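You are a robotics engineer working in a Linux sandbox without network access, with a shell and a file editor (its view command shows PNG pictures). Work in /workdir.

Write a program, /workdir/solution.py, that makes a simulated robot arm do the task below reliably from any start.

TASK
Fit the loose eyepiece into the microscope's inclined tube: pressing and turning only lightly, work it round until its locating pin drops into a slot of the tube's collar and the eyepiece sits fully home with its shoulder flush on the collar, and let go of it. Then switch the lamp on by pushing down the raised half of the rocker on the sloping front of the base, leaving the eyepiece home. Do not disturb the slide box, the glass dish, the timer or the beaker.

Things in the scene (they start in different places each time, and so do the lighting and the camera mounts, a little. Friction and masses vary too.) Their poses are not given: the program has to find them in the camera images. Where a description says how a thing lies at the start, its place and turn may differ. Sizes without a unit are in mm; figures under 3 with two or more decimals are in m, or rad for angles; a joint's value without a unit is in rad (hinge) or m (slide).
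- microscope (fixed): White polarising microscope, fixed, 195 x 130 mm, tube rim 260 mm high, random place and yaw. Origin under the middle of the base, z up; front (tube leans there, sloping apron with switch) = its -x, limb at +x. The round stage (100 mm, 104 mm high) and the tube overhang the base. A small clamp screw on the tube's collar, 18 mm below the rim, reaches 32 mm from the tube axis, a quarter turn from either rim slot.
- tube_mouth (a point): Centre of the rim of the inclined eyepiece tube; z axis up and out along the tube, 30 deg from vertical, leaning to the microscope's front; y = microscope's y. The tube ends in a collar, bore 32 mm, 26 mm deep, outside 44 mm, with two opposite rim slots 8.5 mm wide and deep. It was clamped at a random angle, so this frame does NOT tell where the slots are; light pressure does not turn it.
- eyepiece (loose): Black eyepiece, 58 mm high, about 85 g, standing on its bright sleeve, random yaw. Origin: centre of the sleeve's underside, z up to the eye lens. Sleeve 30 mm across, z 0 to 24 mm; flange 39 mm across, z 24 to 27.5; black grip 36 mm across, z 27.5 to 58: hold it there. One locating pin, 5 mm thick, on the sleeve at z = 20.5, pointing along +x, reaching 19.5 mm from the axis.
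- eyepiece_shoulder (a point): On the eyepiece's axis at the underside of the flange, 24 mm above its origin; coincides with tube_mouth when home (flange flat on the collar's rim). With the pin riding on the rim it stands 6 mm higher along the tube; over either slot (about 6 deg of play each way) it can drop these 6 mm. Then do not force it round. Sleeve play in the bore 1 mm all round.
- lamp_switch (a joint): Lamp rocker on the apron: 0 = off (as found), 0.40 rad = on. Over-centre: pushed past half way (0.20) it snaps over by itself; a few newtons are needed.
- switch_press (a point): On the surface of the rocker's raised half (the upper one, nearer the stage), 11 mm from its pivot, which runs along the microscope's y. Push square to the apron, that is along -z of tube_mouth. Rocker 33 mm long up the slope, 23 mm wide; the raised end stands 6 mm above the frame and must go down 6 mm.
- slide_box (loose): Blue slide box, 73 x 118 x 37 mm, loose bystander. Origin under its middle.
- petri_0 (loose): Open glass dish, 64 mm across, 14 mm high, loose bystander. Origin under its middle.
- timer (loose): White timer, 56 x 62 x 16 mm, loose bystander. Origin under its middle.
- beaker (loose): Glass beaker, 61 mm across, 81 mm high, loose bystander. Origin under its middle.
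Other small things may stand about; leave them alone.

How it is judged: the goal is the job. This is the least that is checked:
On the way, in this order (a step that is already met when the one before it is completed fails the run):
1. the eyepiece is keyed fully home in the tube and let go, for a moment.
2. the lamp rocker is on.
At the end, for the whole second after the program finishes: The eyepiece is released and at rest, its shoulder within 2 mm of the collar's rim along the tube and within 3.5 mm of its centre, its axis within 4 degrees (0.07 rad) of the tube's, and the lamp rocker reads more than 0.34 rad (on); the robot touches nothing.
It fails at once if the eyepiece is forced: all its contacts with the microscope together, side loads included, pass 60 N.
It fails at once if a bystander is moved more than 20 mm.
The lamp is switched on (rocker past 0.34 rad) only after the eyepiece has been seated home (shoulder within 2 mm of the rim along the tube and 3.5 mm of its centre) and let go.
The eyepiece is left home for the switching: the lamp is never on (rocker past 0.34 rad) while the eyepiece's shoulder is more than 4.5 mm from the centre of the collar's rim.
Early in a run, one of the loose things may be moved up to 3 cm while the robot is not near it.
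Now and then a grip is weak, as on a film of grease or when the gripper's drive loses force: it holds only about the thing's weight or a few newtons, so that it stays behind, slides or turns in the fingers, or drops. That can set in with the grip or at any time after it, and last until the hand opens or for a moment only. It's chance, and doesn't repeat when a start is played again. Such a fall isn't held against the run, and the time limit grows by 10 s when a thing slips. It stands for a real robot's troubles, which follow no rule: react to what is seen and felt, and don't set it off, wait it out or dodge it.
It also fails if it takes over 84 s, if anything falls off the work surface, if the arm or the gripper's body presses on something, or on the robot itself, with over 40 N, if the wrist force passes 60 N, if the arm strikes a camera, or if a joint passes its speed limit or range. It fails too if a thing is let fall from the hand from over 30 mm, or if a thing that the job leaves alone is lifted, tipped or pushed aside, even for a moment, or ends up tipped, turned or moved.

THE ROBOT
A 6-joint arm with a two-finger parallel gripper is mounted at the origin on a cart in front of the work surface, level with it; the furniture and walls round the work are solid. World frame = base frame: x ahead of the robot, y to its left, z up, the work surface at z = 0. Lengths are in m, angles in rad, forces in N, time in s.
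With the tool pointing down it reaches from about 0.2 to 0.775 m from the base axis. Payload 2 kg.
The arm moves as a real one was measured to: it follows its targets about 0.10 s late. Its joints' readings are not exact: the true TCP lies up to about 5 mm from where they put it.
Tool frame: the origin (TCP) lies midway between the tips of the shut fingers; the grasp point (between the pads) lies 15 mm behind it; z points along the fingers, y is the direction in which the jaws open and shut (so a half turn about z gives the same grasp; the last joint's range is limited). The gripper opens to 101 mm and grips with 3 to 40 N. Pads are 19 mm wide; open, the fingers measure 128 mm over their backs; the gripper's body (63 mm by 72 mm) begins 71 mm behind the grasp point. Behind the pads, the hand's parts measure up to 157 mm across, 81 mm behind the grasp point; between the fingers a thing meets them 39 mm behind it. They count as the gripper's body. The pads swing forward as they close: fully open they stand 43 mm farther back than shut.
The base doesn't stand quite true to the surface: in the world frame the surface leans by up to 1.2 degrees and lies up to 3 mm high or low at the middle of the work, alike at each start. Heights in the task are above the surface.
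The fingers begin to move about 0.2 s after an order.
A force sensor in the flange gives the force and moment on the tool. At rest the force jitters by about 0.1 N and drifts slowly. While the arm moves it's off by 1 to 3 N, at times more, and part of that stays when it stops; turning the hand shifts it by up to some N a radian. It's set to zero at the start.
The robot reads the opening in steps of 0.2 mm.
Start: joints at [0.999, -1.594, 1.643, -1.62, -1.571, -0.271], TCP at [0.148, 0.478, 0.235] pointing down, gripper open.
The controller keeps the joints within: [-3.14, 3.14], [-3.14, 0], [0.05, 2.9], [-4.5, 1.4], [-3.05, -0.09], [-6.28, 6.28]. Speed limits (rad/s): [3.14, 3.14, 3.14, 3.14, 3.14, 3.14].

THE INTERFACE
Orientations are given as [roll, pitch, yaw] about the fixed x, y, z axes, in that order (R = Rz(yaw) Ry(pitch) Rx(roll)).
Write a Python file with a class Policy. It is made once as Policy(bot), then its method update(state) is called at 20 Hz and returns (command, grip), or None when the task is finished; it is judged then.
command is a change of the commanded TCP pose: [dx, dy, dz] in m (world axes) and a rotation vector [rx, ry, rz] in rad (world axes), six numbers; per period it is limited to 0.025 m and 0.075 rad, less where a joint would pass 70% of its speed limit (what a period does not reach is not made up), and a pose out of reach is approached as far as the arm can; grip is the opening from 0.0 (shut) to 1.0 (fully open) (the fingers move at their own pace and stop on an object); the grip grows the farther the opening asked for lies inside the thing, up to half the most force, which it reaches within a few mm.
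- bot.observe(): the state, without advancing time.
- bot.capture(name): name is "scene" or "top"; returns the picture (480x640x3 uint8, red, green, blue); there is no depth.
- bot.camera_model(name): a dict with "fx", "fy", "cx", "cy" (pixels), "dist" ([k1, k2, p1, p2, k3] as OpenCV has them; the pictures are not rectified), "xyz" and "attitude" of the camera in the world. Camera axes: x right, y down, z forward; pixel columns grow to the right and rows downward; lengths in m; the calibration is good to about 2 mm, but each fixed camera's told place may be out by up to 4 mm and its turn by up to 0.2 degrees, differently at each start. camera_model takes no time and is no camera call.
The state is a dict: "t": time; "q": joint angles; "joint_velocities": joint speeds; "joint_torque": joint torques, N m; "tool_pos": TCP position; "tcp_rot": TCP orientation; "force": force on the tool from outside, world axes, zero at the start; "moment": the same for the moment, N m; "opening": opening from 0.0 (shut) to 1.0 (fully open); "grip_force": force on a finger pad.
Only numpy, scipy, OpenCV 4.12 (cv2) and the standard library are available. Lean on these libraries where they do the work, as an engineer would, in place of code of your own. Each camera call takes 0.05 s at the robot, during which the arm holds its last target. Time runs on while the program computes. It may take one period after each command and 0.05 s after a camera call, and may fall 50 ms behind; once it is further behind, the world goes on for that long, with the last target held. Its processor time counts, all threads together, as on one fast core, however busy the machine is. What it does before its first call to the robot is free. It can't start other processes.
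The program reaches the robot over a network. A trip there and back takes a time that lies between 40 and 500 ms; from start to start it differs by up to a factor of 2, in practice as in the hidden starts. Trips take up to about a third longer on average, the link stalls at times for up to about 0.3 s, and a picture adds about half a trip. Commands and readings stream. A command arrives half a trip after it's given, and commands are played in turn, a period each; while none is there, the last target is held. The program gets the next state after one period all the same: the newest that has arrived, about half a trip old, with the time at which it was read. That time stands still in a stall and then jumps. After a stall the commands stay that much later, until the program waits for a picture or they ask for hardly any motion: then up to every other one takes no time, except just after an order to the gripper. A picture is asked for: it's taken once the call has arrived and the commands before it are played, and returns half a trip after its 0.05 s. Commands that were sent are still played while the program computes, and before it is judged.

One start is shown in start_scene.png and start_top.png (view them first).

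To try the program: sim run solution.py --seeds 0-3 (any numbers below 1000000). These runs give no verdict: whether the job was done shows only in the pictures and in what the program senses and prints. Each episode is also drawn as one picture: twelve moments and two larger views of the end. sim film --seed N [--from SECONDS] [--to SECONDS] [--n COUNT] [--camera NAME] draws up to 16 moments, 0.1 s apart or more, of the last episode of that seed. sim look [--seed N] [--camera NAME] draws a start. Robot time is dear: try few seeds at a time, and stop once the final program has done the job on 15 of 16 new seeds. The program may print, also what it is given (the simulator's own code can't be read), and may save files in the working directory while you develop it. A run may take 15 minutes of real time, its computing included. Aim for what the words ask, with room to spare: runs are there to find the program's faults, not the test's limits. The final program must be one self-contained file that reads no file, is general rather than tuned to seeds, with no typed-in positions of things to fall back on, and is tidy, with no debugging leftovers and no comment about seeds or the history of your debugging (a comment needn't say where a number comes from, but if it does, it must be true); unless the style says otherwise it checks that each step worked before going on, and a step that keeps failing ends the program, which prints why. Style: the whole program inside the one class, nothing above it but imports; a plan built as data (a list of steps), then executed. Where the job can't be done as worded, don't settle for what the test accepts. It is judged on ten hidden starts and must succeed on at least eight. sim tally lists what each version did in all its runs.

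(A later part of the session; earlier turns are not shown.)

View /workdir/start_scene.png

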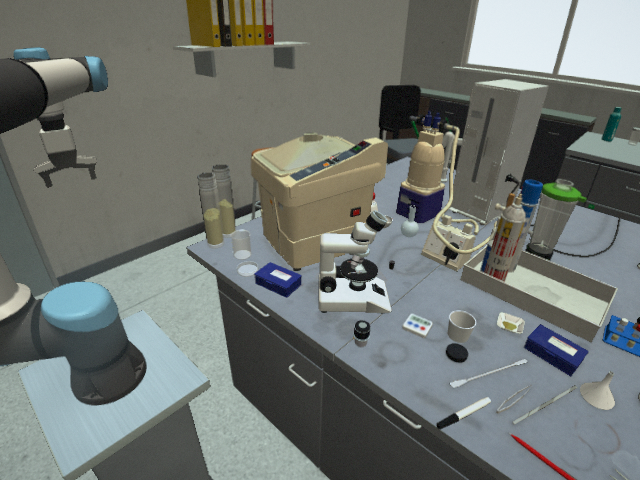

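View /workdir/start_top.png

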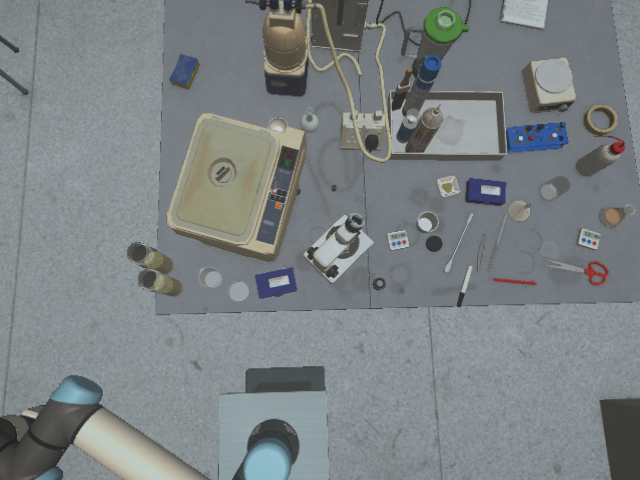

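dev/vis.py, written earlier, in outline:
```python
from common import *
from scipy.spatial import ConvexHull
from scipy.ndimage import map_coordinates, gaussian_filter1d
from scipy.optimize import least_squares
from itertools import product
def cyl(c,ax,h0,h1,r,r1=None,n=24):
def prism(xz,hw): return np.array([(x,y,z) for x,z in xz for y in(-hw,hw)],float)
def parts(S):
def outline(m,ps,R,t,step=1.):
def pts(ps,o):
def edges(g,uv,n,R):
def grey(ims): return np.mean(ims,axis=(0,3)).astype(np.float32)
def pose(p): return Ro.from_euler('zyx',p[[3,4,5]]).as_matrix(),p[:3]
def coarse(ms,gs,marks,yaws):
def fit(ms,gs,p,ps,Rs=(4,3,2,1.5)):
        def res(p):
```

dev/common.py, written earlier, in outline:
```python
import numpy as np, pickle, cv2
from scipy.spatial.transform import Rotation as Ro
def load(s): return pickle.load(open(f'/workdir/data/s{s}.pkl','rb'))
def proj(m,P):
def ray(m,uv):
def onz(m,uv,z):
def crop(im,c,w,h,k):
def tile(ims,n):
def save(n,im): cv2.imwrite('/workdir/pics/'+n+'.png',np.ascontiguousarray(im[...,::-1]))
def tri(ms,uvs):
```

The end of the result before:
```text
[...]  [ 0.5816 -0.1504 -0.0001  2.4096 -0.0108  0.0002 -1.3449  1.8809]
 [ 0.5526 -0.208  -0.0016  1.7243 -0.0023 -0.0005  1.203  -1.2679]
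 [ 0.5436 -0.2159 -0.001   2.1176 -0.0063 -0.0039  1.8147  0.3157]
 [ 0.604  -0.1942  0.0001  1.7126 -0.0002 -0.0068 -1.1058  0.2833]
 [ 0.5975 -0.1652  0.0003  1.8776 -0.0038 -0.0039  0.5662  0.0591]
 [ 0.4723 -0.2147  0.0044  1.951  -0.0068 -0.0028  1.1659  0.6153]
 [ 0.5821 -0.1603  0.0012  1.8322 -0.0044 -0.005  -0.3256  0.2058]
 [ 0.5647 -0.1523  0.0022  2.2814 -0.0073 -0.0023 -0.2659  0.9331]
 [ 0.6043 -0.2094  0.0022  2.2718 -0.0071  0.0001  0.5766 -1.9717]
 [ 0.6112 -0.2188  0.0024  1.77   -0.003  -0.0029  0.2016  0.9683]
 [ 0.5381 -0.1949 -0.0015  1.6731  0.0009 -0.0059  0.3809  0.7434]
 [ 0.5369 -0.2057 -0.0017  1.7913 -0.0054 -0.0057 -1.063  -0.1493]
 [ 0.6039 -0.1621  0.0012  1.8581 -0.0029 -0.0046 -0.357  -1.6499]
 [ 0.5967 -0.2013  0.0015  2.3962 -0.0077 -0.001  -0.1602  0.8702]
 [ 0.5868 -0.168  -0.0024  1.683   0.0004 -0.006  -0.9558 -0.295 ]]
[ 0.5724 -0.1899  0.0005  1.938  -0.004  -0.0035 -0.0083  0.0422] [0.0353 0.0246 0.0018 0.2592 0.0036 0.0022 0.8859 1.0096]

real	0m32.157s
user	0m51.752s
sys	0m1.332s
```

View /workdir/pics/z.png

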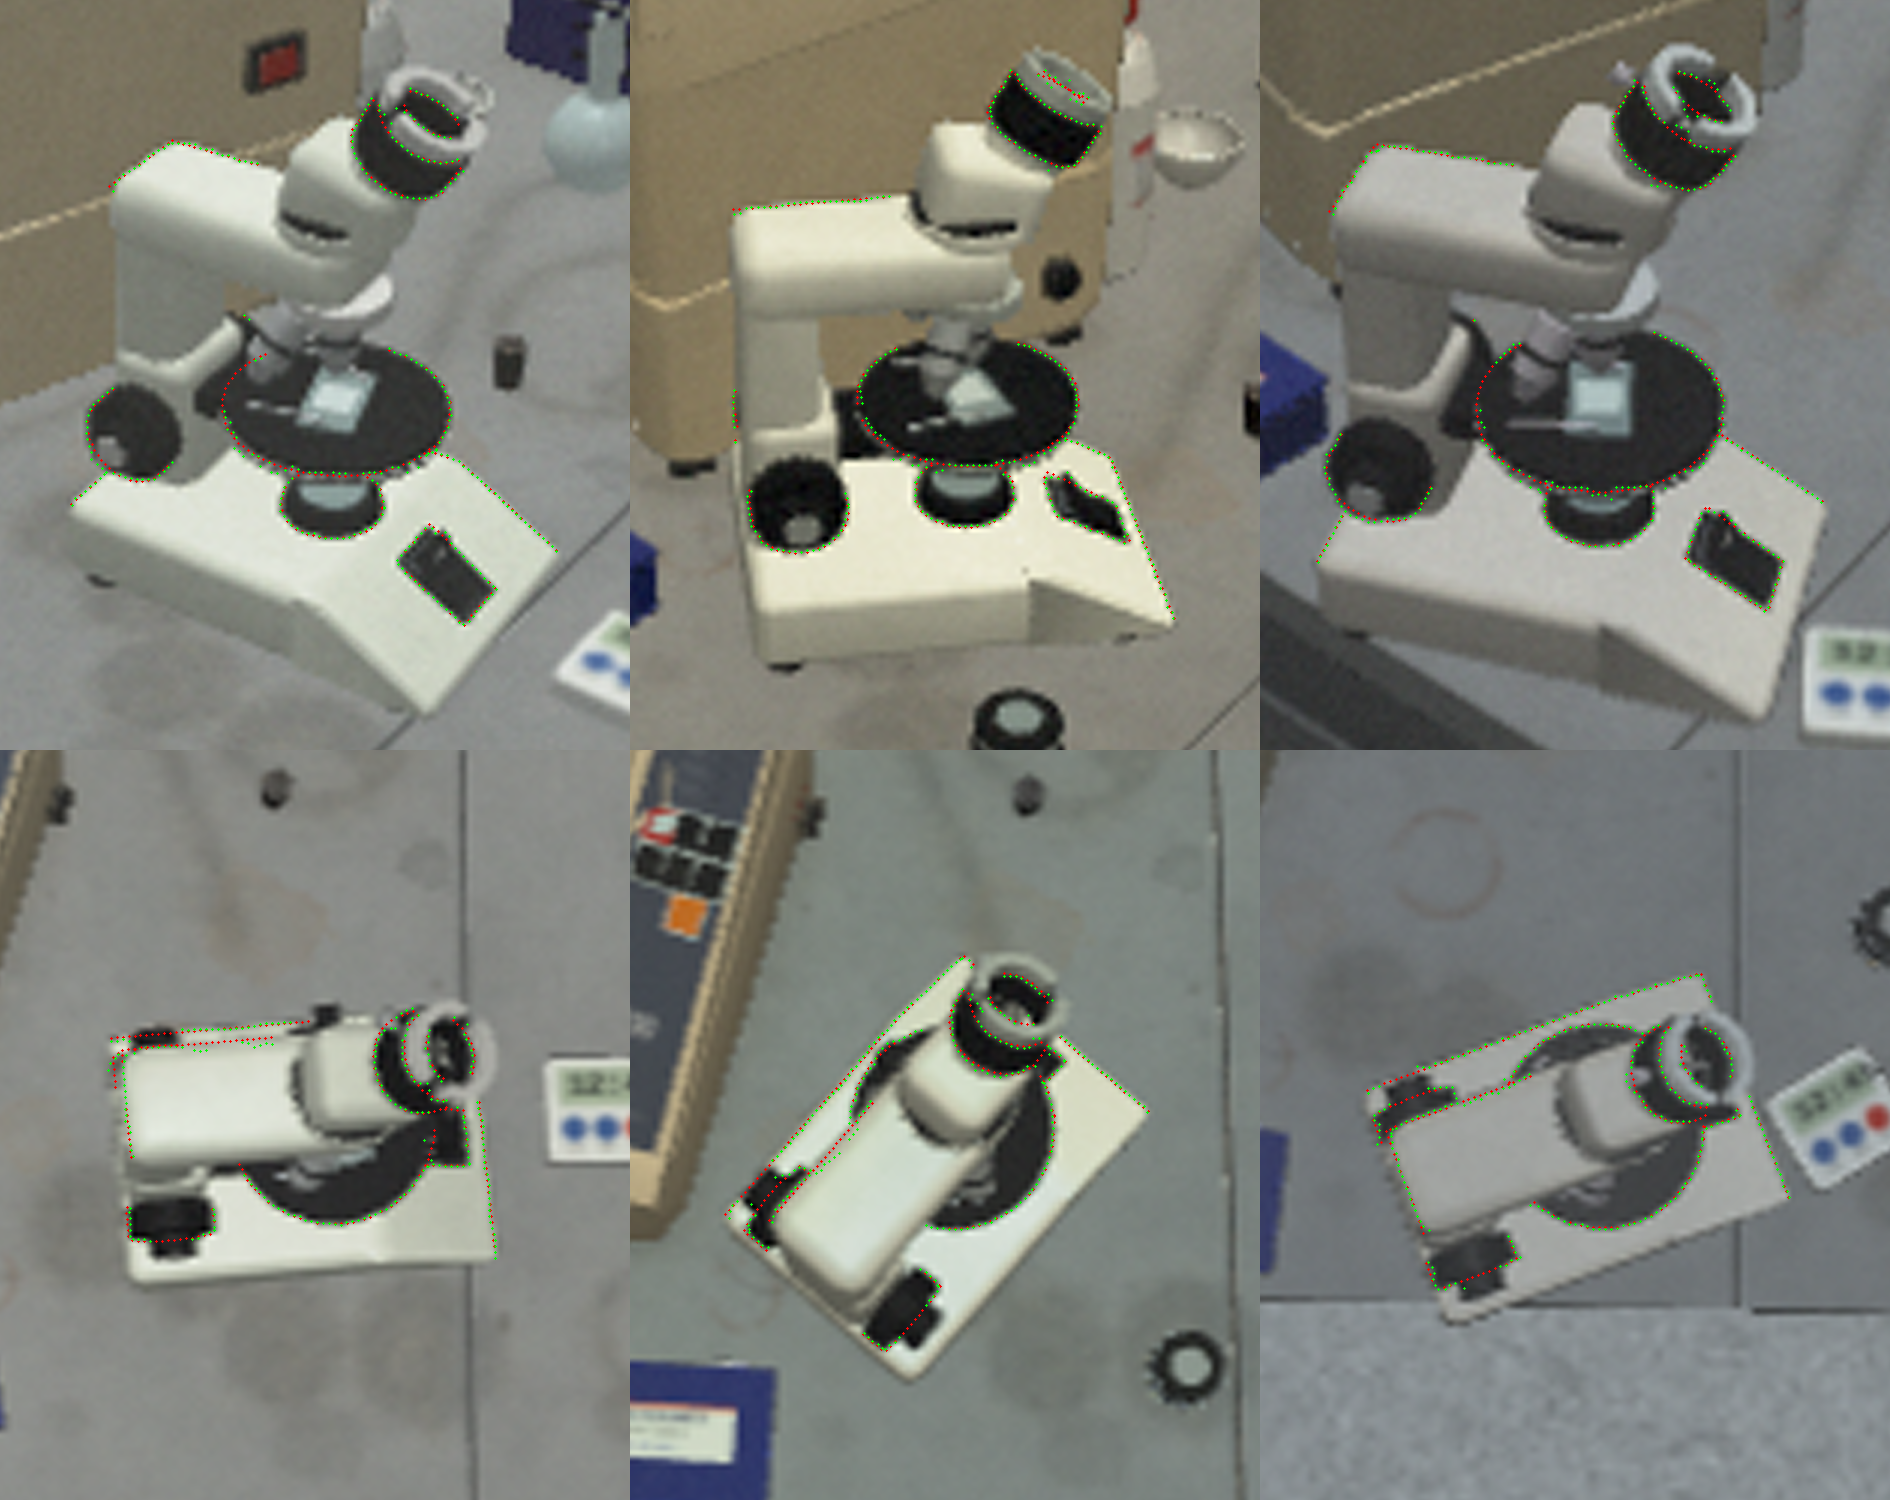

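```bash
cd /workdir; cat > dev/base.py <<'E'
import cv2
import numpy as np
from scipy.ndimage import gaussian_filter1d, map_coordinates
from scipy.optimize import least_squares
from scipy.spatial import ConvexHull
from scipy.spatial.transform import Rotation
import sys
sys.path.insert(0,'/workdir/dev')
E
cat > dev/exp1.py <<'E'
import sys,pickle
sys.path.insert(0,'/workdir/dev')
from vis import *
S,_=pickle.load(open('/workdir/dev/ba.pkl','rb'))
EM=[(0,0,58,1,(0,1))]*3+[(14*np.cos(a),14*np.sin(a),58,-1,(0,1)) for a in np.arange(8)*np.pi/4]+[(0,0,30,-1,(0,))]*2+[(28*np.cos(a),28*np.sin(a),50,1,(1,)) for a in np.arange(6)*np.pi/3]
EP=[(cyl(np.zeros(3),[0,0,1],27.5,58,18),1),(cyl(np.zeros(3),[0,0,1],24,27.4,19.5),0),(cyl(np.zeros(3),[0,0,1],58,58,10)[:24],(1,-1,-2))]
def findeye(ms,gs):
    b=coarse(ms,gs,EM,[0]);t=np.array([b[1],b[2],0])
    for R_ in(3,2,1.5):
        obs=[]
        for c in(0,1):
            o=outline(ms[c],EP,np.eye(3),t);P=pts(EP,o)/1000;e,w=edges(gs[c],proj(ms[c],P+t),o[:,3:5],R_);obs.append((o,P,e,w))
        t=least_squares(lambda t:np.concatenate([w*((proj(ms[c],P+t)-e)*o[:,3:5]).sum(1) for c,(o,P,e,w) in enumerate(obs)]),t,loss='cauchy',f_scale=.5,x_scale=.001).x
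    return b,t
class Policy:
    def __init__(s,bot):
        s.bot=bot;s.g=1.;s.gen=s.run();s.log=[];s.pics=[];s.tag=''
    def update(s,st):
        s.st=st
        try:c=next(s.gen)
        except StopIteration:
            pickle.dump((s.log,s.pics,s.info),open('/workdir/data/e_%d.pkl'%int(s.ms0*1e6),'wb'));return None
        s.log.append((s.tag,st,s.p.copy(),s.R.as_rotvec(),s.g));return c,s.g
    def go(s,p,R):
        d=np.r_[p-s.p,(R*s.R.inv()).as_rotvec()];s.p,s.R=np.array(p),R;return d
    def move(s,p,R=None,v=.3,w=1.,T=None):
        p0,R0=s.p,s.R;R=R0 if R is None else R;rv=(R*R0.inv()).as_rotvec();L=np.linalg.norm(p-p0)
        n=int(20*(T or max(1.57*L/v,1.57*np.linalg.norm(rv)/w,np.sqrt(4.9*L/.8),.2)))+1
        for i in range(1,n+1):
            f=.5-.5*np.cos(np.pi*i/n);yield s.go(p0+f*(p-p0),Ro.from_rotvec(rv*f)*R0)
    def wait(s,T):
        for i in range(int(T*20)):yield np.zeros(6)
    def pic(s):
        im=[s.bot.capture(c) for c in('scene','top')];s.pics.append((s.tag,im,s.bot.observe(),s.p.copy(),s.R.as_rotvec()));return [grey([i]) for i in im]
    def run(s):
        s.p=s.st['tool_pos'];s.R=Ro.from_euler('xyz',s.st['tcp_rot'])
        ms=[s.bot.camera_model(c) for c in('scene','top')];s.ms0=ms[1]['xyz'][0];gs=s.pic()
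        b=coarse(ms,gs,MK,np.radians(np.arange(0,360,5)));p,_=fit(ms,gs,np.array([b[1],b[2],0,b[3],0,0,0,0]),parts(S))
        R,t=pose(p);mouth=t+R@[S['mx']/1000,0,.26];ax=R@AX;_,e=findeye(ms,gs);print(p,mouth,e)
        s.info=dict(ms=ms,p=p,mouth=mouth,ax=ax,e=e)
        down=lambda a:Ro.from_euler('xyz',[np.pi,0,a])
        s.g=.65;s.tag='go'
        yield from s.move(np.array([.38,.1,.38]),down(.5),v=.45)
        yield from s.move(np.r_[e[:2],.38],down(p[3]-np.pi/2-np.pi/4),v=.45)
        yield from s.move(np.r_[e[:2],.12]);yield from s.wait(.3);s.pic()
        yield from s.move(np.r_[e[:2],.027],v=.1);s.tag='g1';s.g=.25;yield from s.wait(1.5);s.pic()
        s.g=.65;yield from s.wait(.8);yield from s.move(s.p,down(p[3]-np.pi/2+np.pi/4),w=1.4);s.tag='g2';s.g=.25;yield from s.wait(1.5);s.pic()
        s.tag='lift';yield from s.move(np.r_[e[:2],.36],v=.2)
        Rt=Ro.from_matrix(np.c_[np.cross(-R[:,1],-ax),-R[:,1],-ax]);spin=lambda a:Ro.from_rotvec(ax*a)*Rt
        if (Rt*s.R.inv()).magnitude()>2:Rt=spin(np.pi)
        at=lambda h:mouth+ax*(h+.003)
        yield from s.move(at(.08),Rt,v=.2);s.tag='hover'
        yield from s.move(at(.04));yield from s.wait(.5);s.pic()
        for a in(45,90,135):
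            yield from s.move(s.p,spin(np.radians(a)));yield from s.wait(.5);s.pic()
        s.tag='down';yield from s.wait(1);f0=s.st['force'];h=.04
        while (s.st['force']-f0)@ax<6 and h>-.004:
            h-=.00015;yield s.go(at(h),s.R)
        print('stop',h);s.tag='hold';yield from s.wait(1.5);s.pic()
        if h<.015:
            s.tag='turn'
            for a in np.arange(135,-70,-1.5):yield s.go(s.p,spin(np.radians(a)))
        s.tag='up';yield from s.move(at(.04),v=.03);yield from s.wait(1);s.pic()
E
cd dev; python3 - <<'E'
from exp1 import *
for s in range(16):
    d=load(s);print(s,*findeye([d['scene_m'],d['top_m']],[grey(d['scene']),grey(d['top'])]))
E
```

```text
0 (np.float32(0.39057797), np.float64(0.5160000000000002), np.float64(-0.4959999999999998), 0) [ 0.51740511 -0.49595426 -0.00230845]
1 (np.float32(0.32075596), np.float64(0.46800000000000025), np.float64(-0.2719999999999996), 0) [ 0.47195061 -0.27506017  0.00084456]
2 (np.float32(0.38885385), np.float64(0.45200000000000023), np.float64(-0.34399999999999964), 0) [ 0.45491316 -0.34045273 -0.00205039]
3 (np.float32(0.4232498), np.float64(0.48000000000000026), np.float64(-0.36799999999999966), 0) [ 0.47734029 -0.36688911  0.00336396]
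4 (np.float32(0.33224368), np.float64(0.4240000000000002), np.float64(-0.3879999999999997), 0) [ 0.42628996 -0.38767294 -0.00120432]
5 (np.float32(0.40103588), np.float64(0.4280000000000002), np.float64(-0.4119999999999997), 0) [ 0.43010097 -0.41303804  0.00153346]
6 (np.float32(0.24214141), np.float64(0.5880000000000003), np.float64(-0.37599999999999967), 0) [ 0.58605854 -0.37872646  0.00820572]
7 (np.float32(0.39322633), np.float64(0.5080000000000002), np.float64(-0.33999999999999964), 0) [ 0.50733748 -0.33976631  0.00116727]
8 (np.float32(0.363877), np.float64(0.5560000000000003), np.float64(-0.4359999999999997), 0) [ 0.55444315 -0.43812908  0.00345849]
9 (np.float32(0.34113356), np.float64(0.44400000000000023), np.float64(-0.4199999999999997), 0) [ 0.44655214 -0.41761893 -0.00313405]
10 (np.float32(0.3677552), np.float64(0.5840000000000003), np.float64(-0.3959999999999997), 0) [ 0.5813353  -0.39739104  0.00354544]
11 (np.float32(0.44439673), np.float64(0.5320000000000003), np.float64(-0.4039999999999997), 0) [ 0.53444841 -0.40321863  0.00088871]
12 (np.float32(0.3301291), np.float64(0.4360000000000002), np.float64(-0.47999999999999976), 0) [ 0.43969423 -0.48213535 -0.00459305]
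13 (np.float32(0.30870178), np.float64(0.46800000000000025), np.float64(-0.4199999999999997), 0) [ 0.46955337 -0.4194908  -0.00532349]
14 (np.float32(0.38205823), np.float64(0.5040000000000002), np.float64(-0.3999999999999997), 0) [ 0.50534988 -0.40161237  0.00167095]
15 (np.float32(0.30142868), np.float64(0.4360000000000002), np.float64(-0.47999999999999976), 0) [ 0.44093213 -0.47869222 -0.00672897]
```

```bash
cd /workdir; sed -i 's/e\[:2\],.027/e[:2],.030/; s/h+.003/h+.006/' dev/exp1.py; sim run dev/exp1.py --seeds 0-1; ls data pics
```

```text
seed 0: ran (35.28 s, 0.43 s of it while the program computed)
  peaks (forces smoothed over 0.04 s; joint_speed as a share of its limit): {'wrist_N': 16.18, 'joint_speed': 0.47}
  printed:
    [ 5.81510241e-01 -2.17048281e-01  1.49036214e-03  1.65847474e+00
      3.18298609e-03 -4.37531549e-03 -4.45425899e-01 -8.46948570e-01] [ 0.58695624 -0.26845005  0.26170173] [ 0.51741008 -0.49595353 -0.00232924]
    stop 0.033550000000000114
seed 1: stopped at 20.14 s: the force at the wrist passed 60 N (20.14 s, 0.46 s of it while the program computed)
  peaks (forces smoothed over 0.04 s; joint_speed as a share of its limit): {'wrist_N': 60.14, 'joint_speed': 0.7}
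  printed:
    [ 5.81698690e-01 -1.50334863e-01 -2.04517514e-04  2.40992415e+00
     -1.06962014e-02  9.61271293e-05 -1.31669573e+00  1.90626308e+00] [ 0.61815902 -0.18559771  0.26019697] [ 0.47212564 -0.27491078  0.00067611]
seed 0 drawn, picture: /workdir/pics/film_18_0.png
seed 1 drawn, picture: /workdir/pics/film_18_1.png
2 run
data:
e_341938.pkl
s0.pkl
s1.pkl
s10.pkl
s11.pkl
s12.pkl
s13.pkl
s14.pkl
s15.pkl
s2.pkl
s3.pkl
s4.pkl
s5.pkl
s6.pkl
s7.pkl
s8.pkl
s9.pkl

pics:
all_scene.png
all_top.png
film_18_0.png
film_18_1.png
look_1.png
look_2.png
look_3.png
look_4.png
look_5.png
z.png
z_scene.png
z_top.png
```

View /workdir/pics/film_18_0.png

View /workdir/pics/film_18_1.png

```bash
cd /workdir/dev; cat > plot.py <<'E'
from common import *
def plot(series,t,W=1800,H=200,tags=None):
    rows=[]
    for name,y in series:
        y=np.array(y).reshape(len(t),-1);im=np.full((H,W,3),255,np.uint8);lo,hi=y.min(),y.max();hi+=1e-9
        X=(t-t[0])/(t[-1]-t[0])*(W-80)+70
        for k in np.arange(np.ceil(t[0]),t[-1]):
            x=int((k-t[0])/(t[-1]-t[0])*(W-80)+70);cv2.line(im,(x,0),(x,H),(230,230,230));cv2.putText(im,'%d'%k,(x,H-2),0,.35,(0,0,0))
        for v in np.linspace(lo,hi,5):
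            yy=int(H-12-(v-lo)/(hi-lo)*(H-24));cv2.line(im,(70,yy),(W,yy),(230,230,230));cv2.putText(im,'%.3g'%v,(2,yy+4),0,.45,(0,0,0))
        for c,col in zip(y.T,[(220,0,0),(0,160,0),(0,0,220),(0,0,0)]):
            cv2.polylines(im,[np.c_[X,H-12-(c-lo)/(hi-lo)*(H-24)].astype(np.int32)],False,col,1,cv2.LINE_AA)
        cv2.putText(im,name,(80,14),0,.5,(0,0,0))
        if tags:
            for i in range(1,len(t)):
                if tags[i]!=tags[i-1]:cv2.line(im,(int(X[i]),0),(int(X[i]),H),(255,170,0));cv2.putText(im,tags[i],(int(X[i]),30),0,.4,(160,80,0))
        rows.append(im)
    return np.vstack(rows)
E
python3 - <<'E'
from plot import *
log,pics,info=pickle.load(open('../data/e_341938.pkl','rb'))
t=np.array([l[1]['t'] for l in log]);g=lambda k:np.array([l[1][k] for l in log]);ax=info['ax'];B=np.c_[np.cross(np.cross([0,0,1],ax)*2,ax),np.cross([0,0,1],ax)*2,ax]
save('z',plot([('F',g('force')@B),('M',g('moment')@B),('open',g('opening')*101),('gf',g('grip_force')),('err',np.clip((g('tool_pos')-[l[2] for l in log])@B*1000,-3,3)),('q',g('q')[:,[0,3,4,5]])],t,tags=[l[0] for l in log]))
ims=[]
for c in(0,1):
  for k in range(2,10):
    ims.append(crop(pics[k][1][c],proj(info['ms'][c],pics[k][3]-[0,0,.01]),60,60,8))
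save('z2',tile(ims,4))
for l in log:
    if l[0] in('hold',): print(round(l[1]['t'],2),np.round((l[1]['tool_pos']-l[2])@B*1000,2),np.round(l[1]['force']@B,2),np.round(l[1]['moment']@B,3))
E
```

View /workdir/pics/z.png

View /workdir/pics/z2.png

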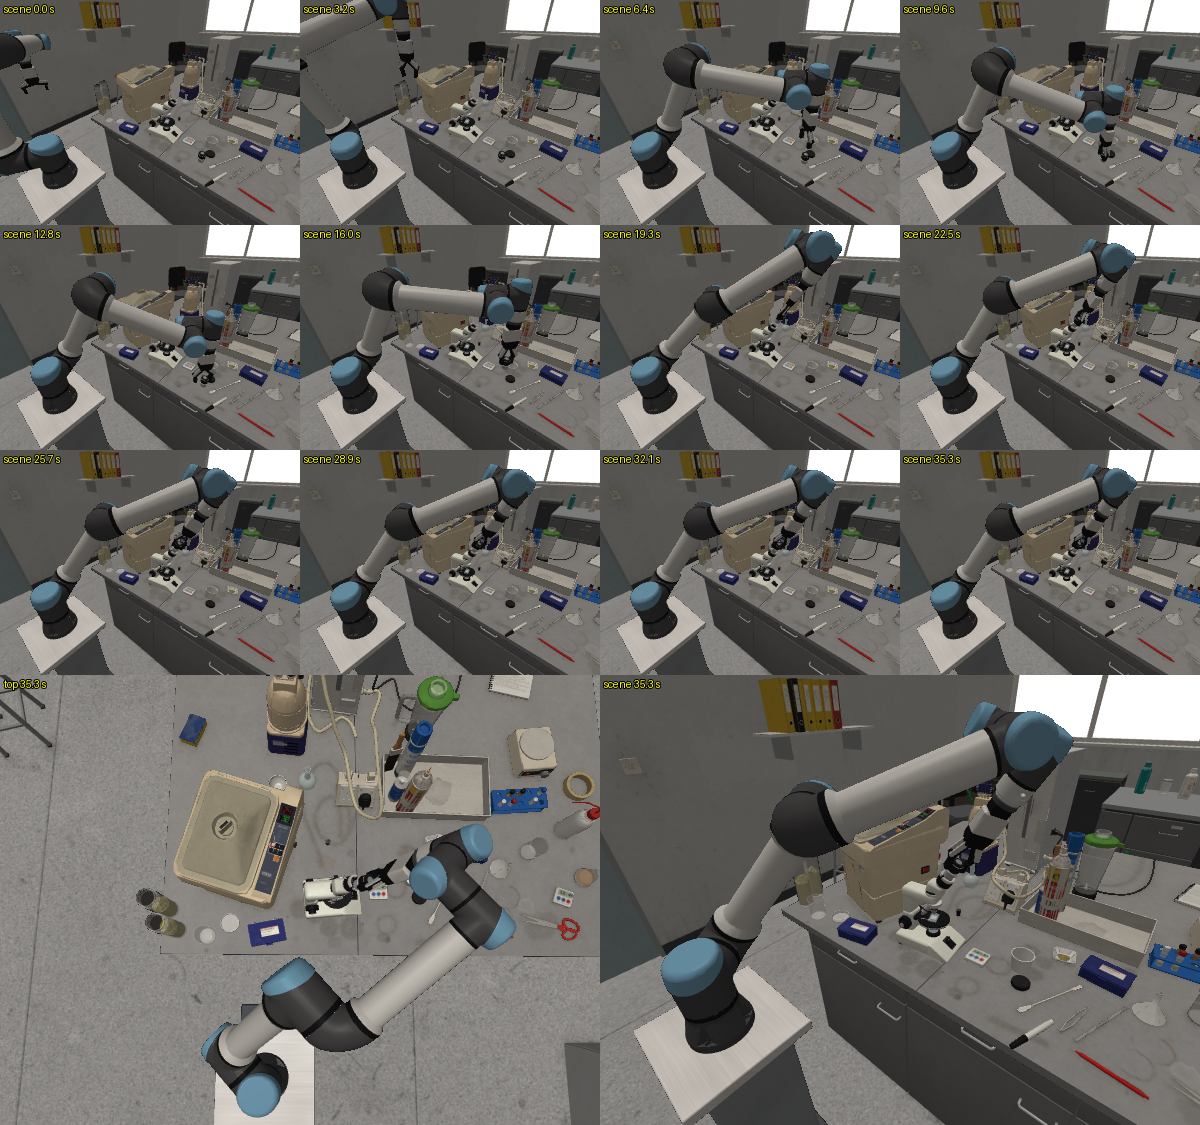

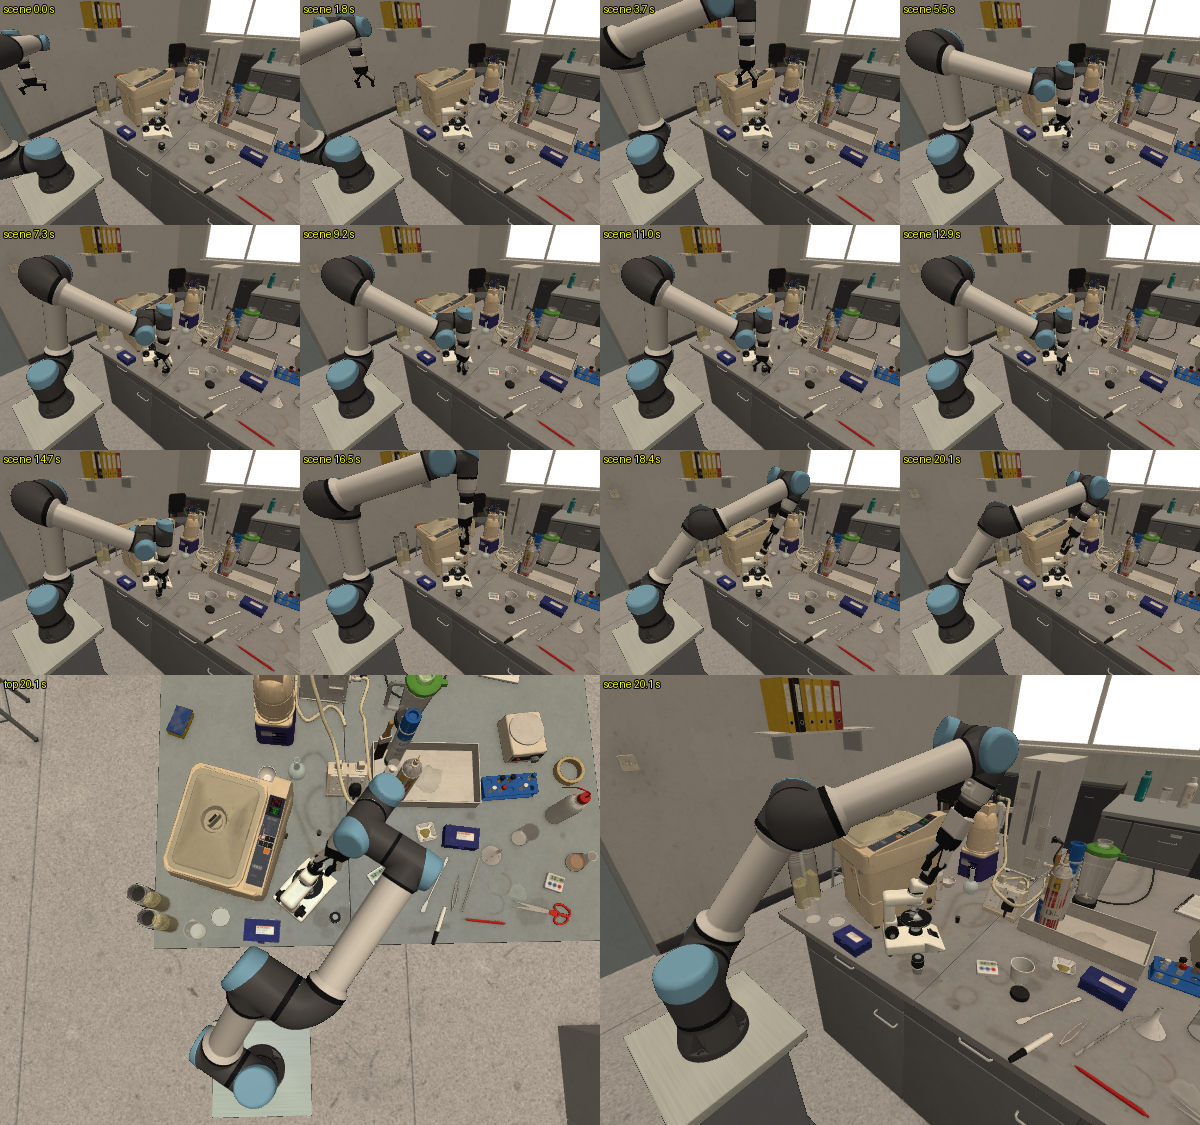

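```text
30.12 [ -3.17  -8.89 -12.58] [ 7.47 -5.26  8.36] [-0.231 -1.018 -0.076]
30.15 [ -3.16  -8.89 -12.6 ] [ 7.76 -5.35  9.41] [-0.234 -0.983 -0.079]
30.15 [ -3.16  -8.89 -12.6 ] [ 7.76 -5.35  9.41] [-0.234 -0.983 -0.079]
30.15 [ -3.16  -8.89 -12.6 ] [ 7.76 -5.35  9.41] [-0.234 -0.983 -0.079]
30.15 [ -3.16  -8.89 -12.6 ] [ 7.76 -5.35  9.41] [-0.234 -0.983 -0.079]
30.37 [ -3.21  -8.86 -12.79] [ 6.94 -4.94 15.35] [-0.268 -0.748 -0.083]
30.42 [ -3.22  -8.86 -12.84] [ 7.05 -4.59 16.51] [-0.269 -0.695 -0.095]
30.48 [ -3.23  -8.86 -12.88] [ 7.03 -4.8  17.82] [-0.268 -0.653 -0.093]
30.52 [ -3.23  -8.86 -12.89] [ 7.07 -4.45 18.35] [-0.27  -0.663 -0.096]
30.57 [ -3.23  -8.86 -12.89] [ 7.2  -4.75 18.35] [-0.259 -0.669 -0.09 ]
30.62 [ -3.24  -8.86 -12.89] [ 6.6  -4.67 18.6 ] [-0.265 -0.669 -0.093]
30.67 [ -3.23  -8.87 -12.89] [ 6.94 -4.52 18.48] [-0.259 -0.662 -0.097]
30.72 [ -3.23  -8.86 -12.89] [ 6.67 -4.77 18.28] [-0.269 -0.652 -0.091]
30.77 [ -3.23  -8.87 -12.89] [ 7.05 -4.68 18.54] [-0.26  -0.649 -0.094]
30.8 [ -3.23  -8.86 -12.89] [ 7.13 -4.67 18.11] [-0.264 -0.659 -0.089]
30.86 [ -3.23  -8.87 -12.88] [ 6.88 -4.6  18.4 ] [-0.257 -0.654 -0.095]
30.93 [ -3.23  -8.86 -12.89] [ 6.8  -4.67 18.57] [-0.263 -0.652 -0.093]
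30.95 [ -3.23  -8.86 -12.89] [ 6.8  -4.72 18.62] [-0.266 -0.66  -0.098]
31.02 [ -3.23  -8.86 -12.89] [ 6.91 -4.54 18.36] [-0.261 -0.654 -0.098]
31.07 [ -3.24  -8.86 -12.88] [ 6.96 -4.72 18.58] [-0.256 -0.658 -0.094]
31.11 [ -3.23  -8.87 -12.88] [ 7.01 -4.55 18.39] [-0.264 -0.65  -0.095]
31.17 [ -3.23  -8.87 -12.88] [ 6.92 -4.61 18.63] [-0.26  -0.662 -0.088]
31.23 [ -3.23  -8.87 -12.89] [ 6.73 -4.56 18.64] [-0.254 -0.655 -0.085]
31.27 [ -3.23  -8.87 -12.88] [ 7.05 -4.49 18.49] [-0.253 -0.656 -0.095]
31.31 [ -3.23  -8.86 -12.89] [ 6.8  -4.26 18.52] [-0.261 -0.653 -0.098]
31.37 [ -3.23  -8.87 -12.9 ] [ 6.89 -4.59 18.5 ] [-0.258 -0.648 -0.093]
31.41 [ -3.24  -8.87 -12.89] [ 6.6  -4.64 18.57] [-0.26  -0.656 -0.093]
31.47 [ -3.23  -8.86 -12.9 ] [ 6.66 -4.79 18.4 ] [-0.258 -0.657 -0.096]
31.51 [ -3.24  -8.86 -12.88] [ 6.61 -4.56 18.48] [-0.257 -0.654 -0.098]
31.55 [ -3.23  -8.86 -12.9 ] [ 6.93 -4.51 18.68] [-0.26  -0.654 -0.094]
```

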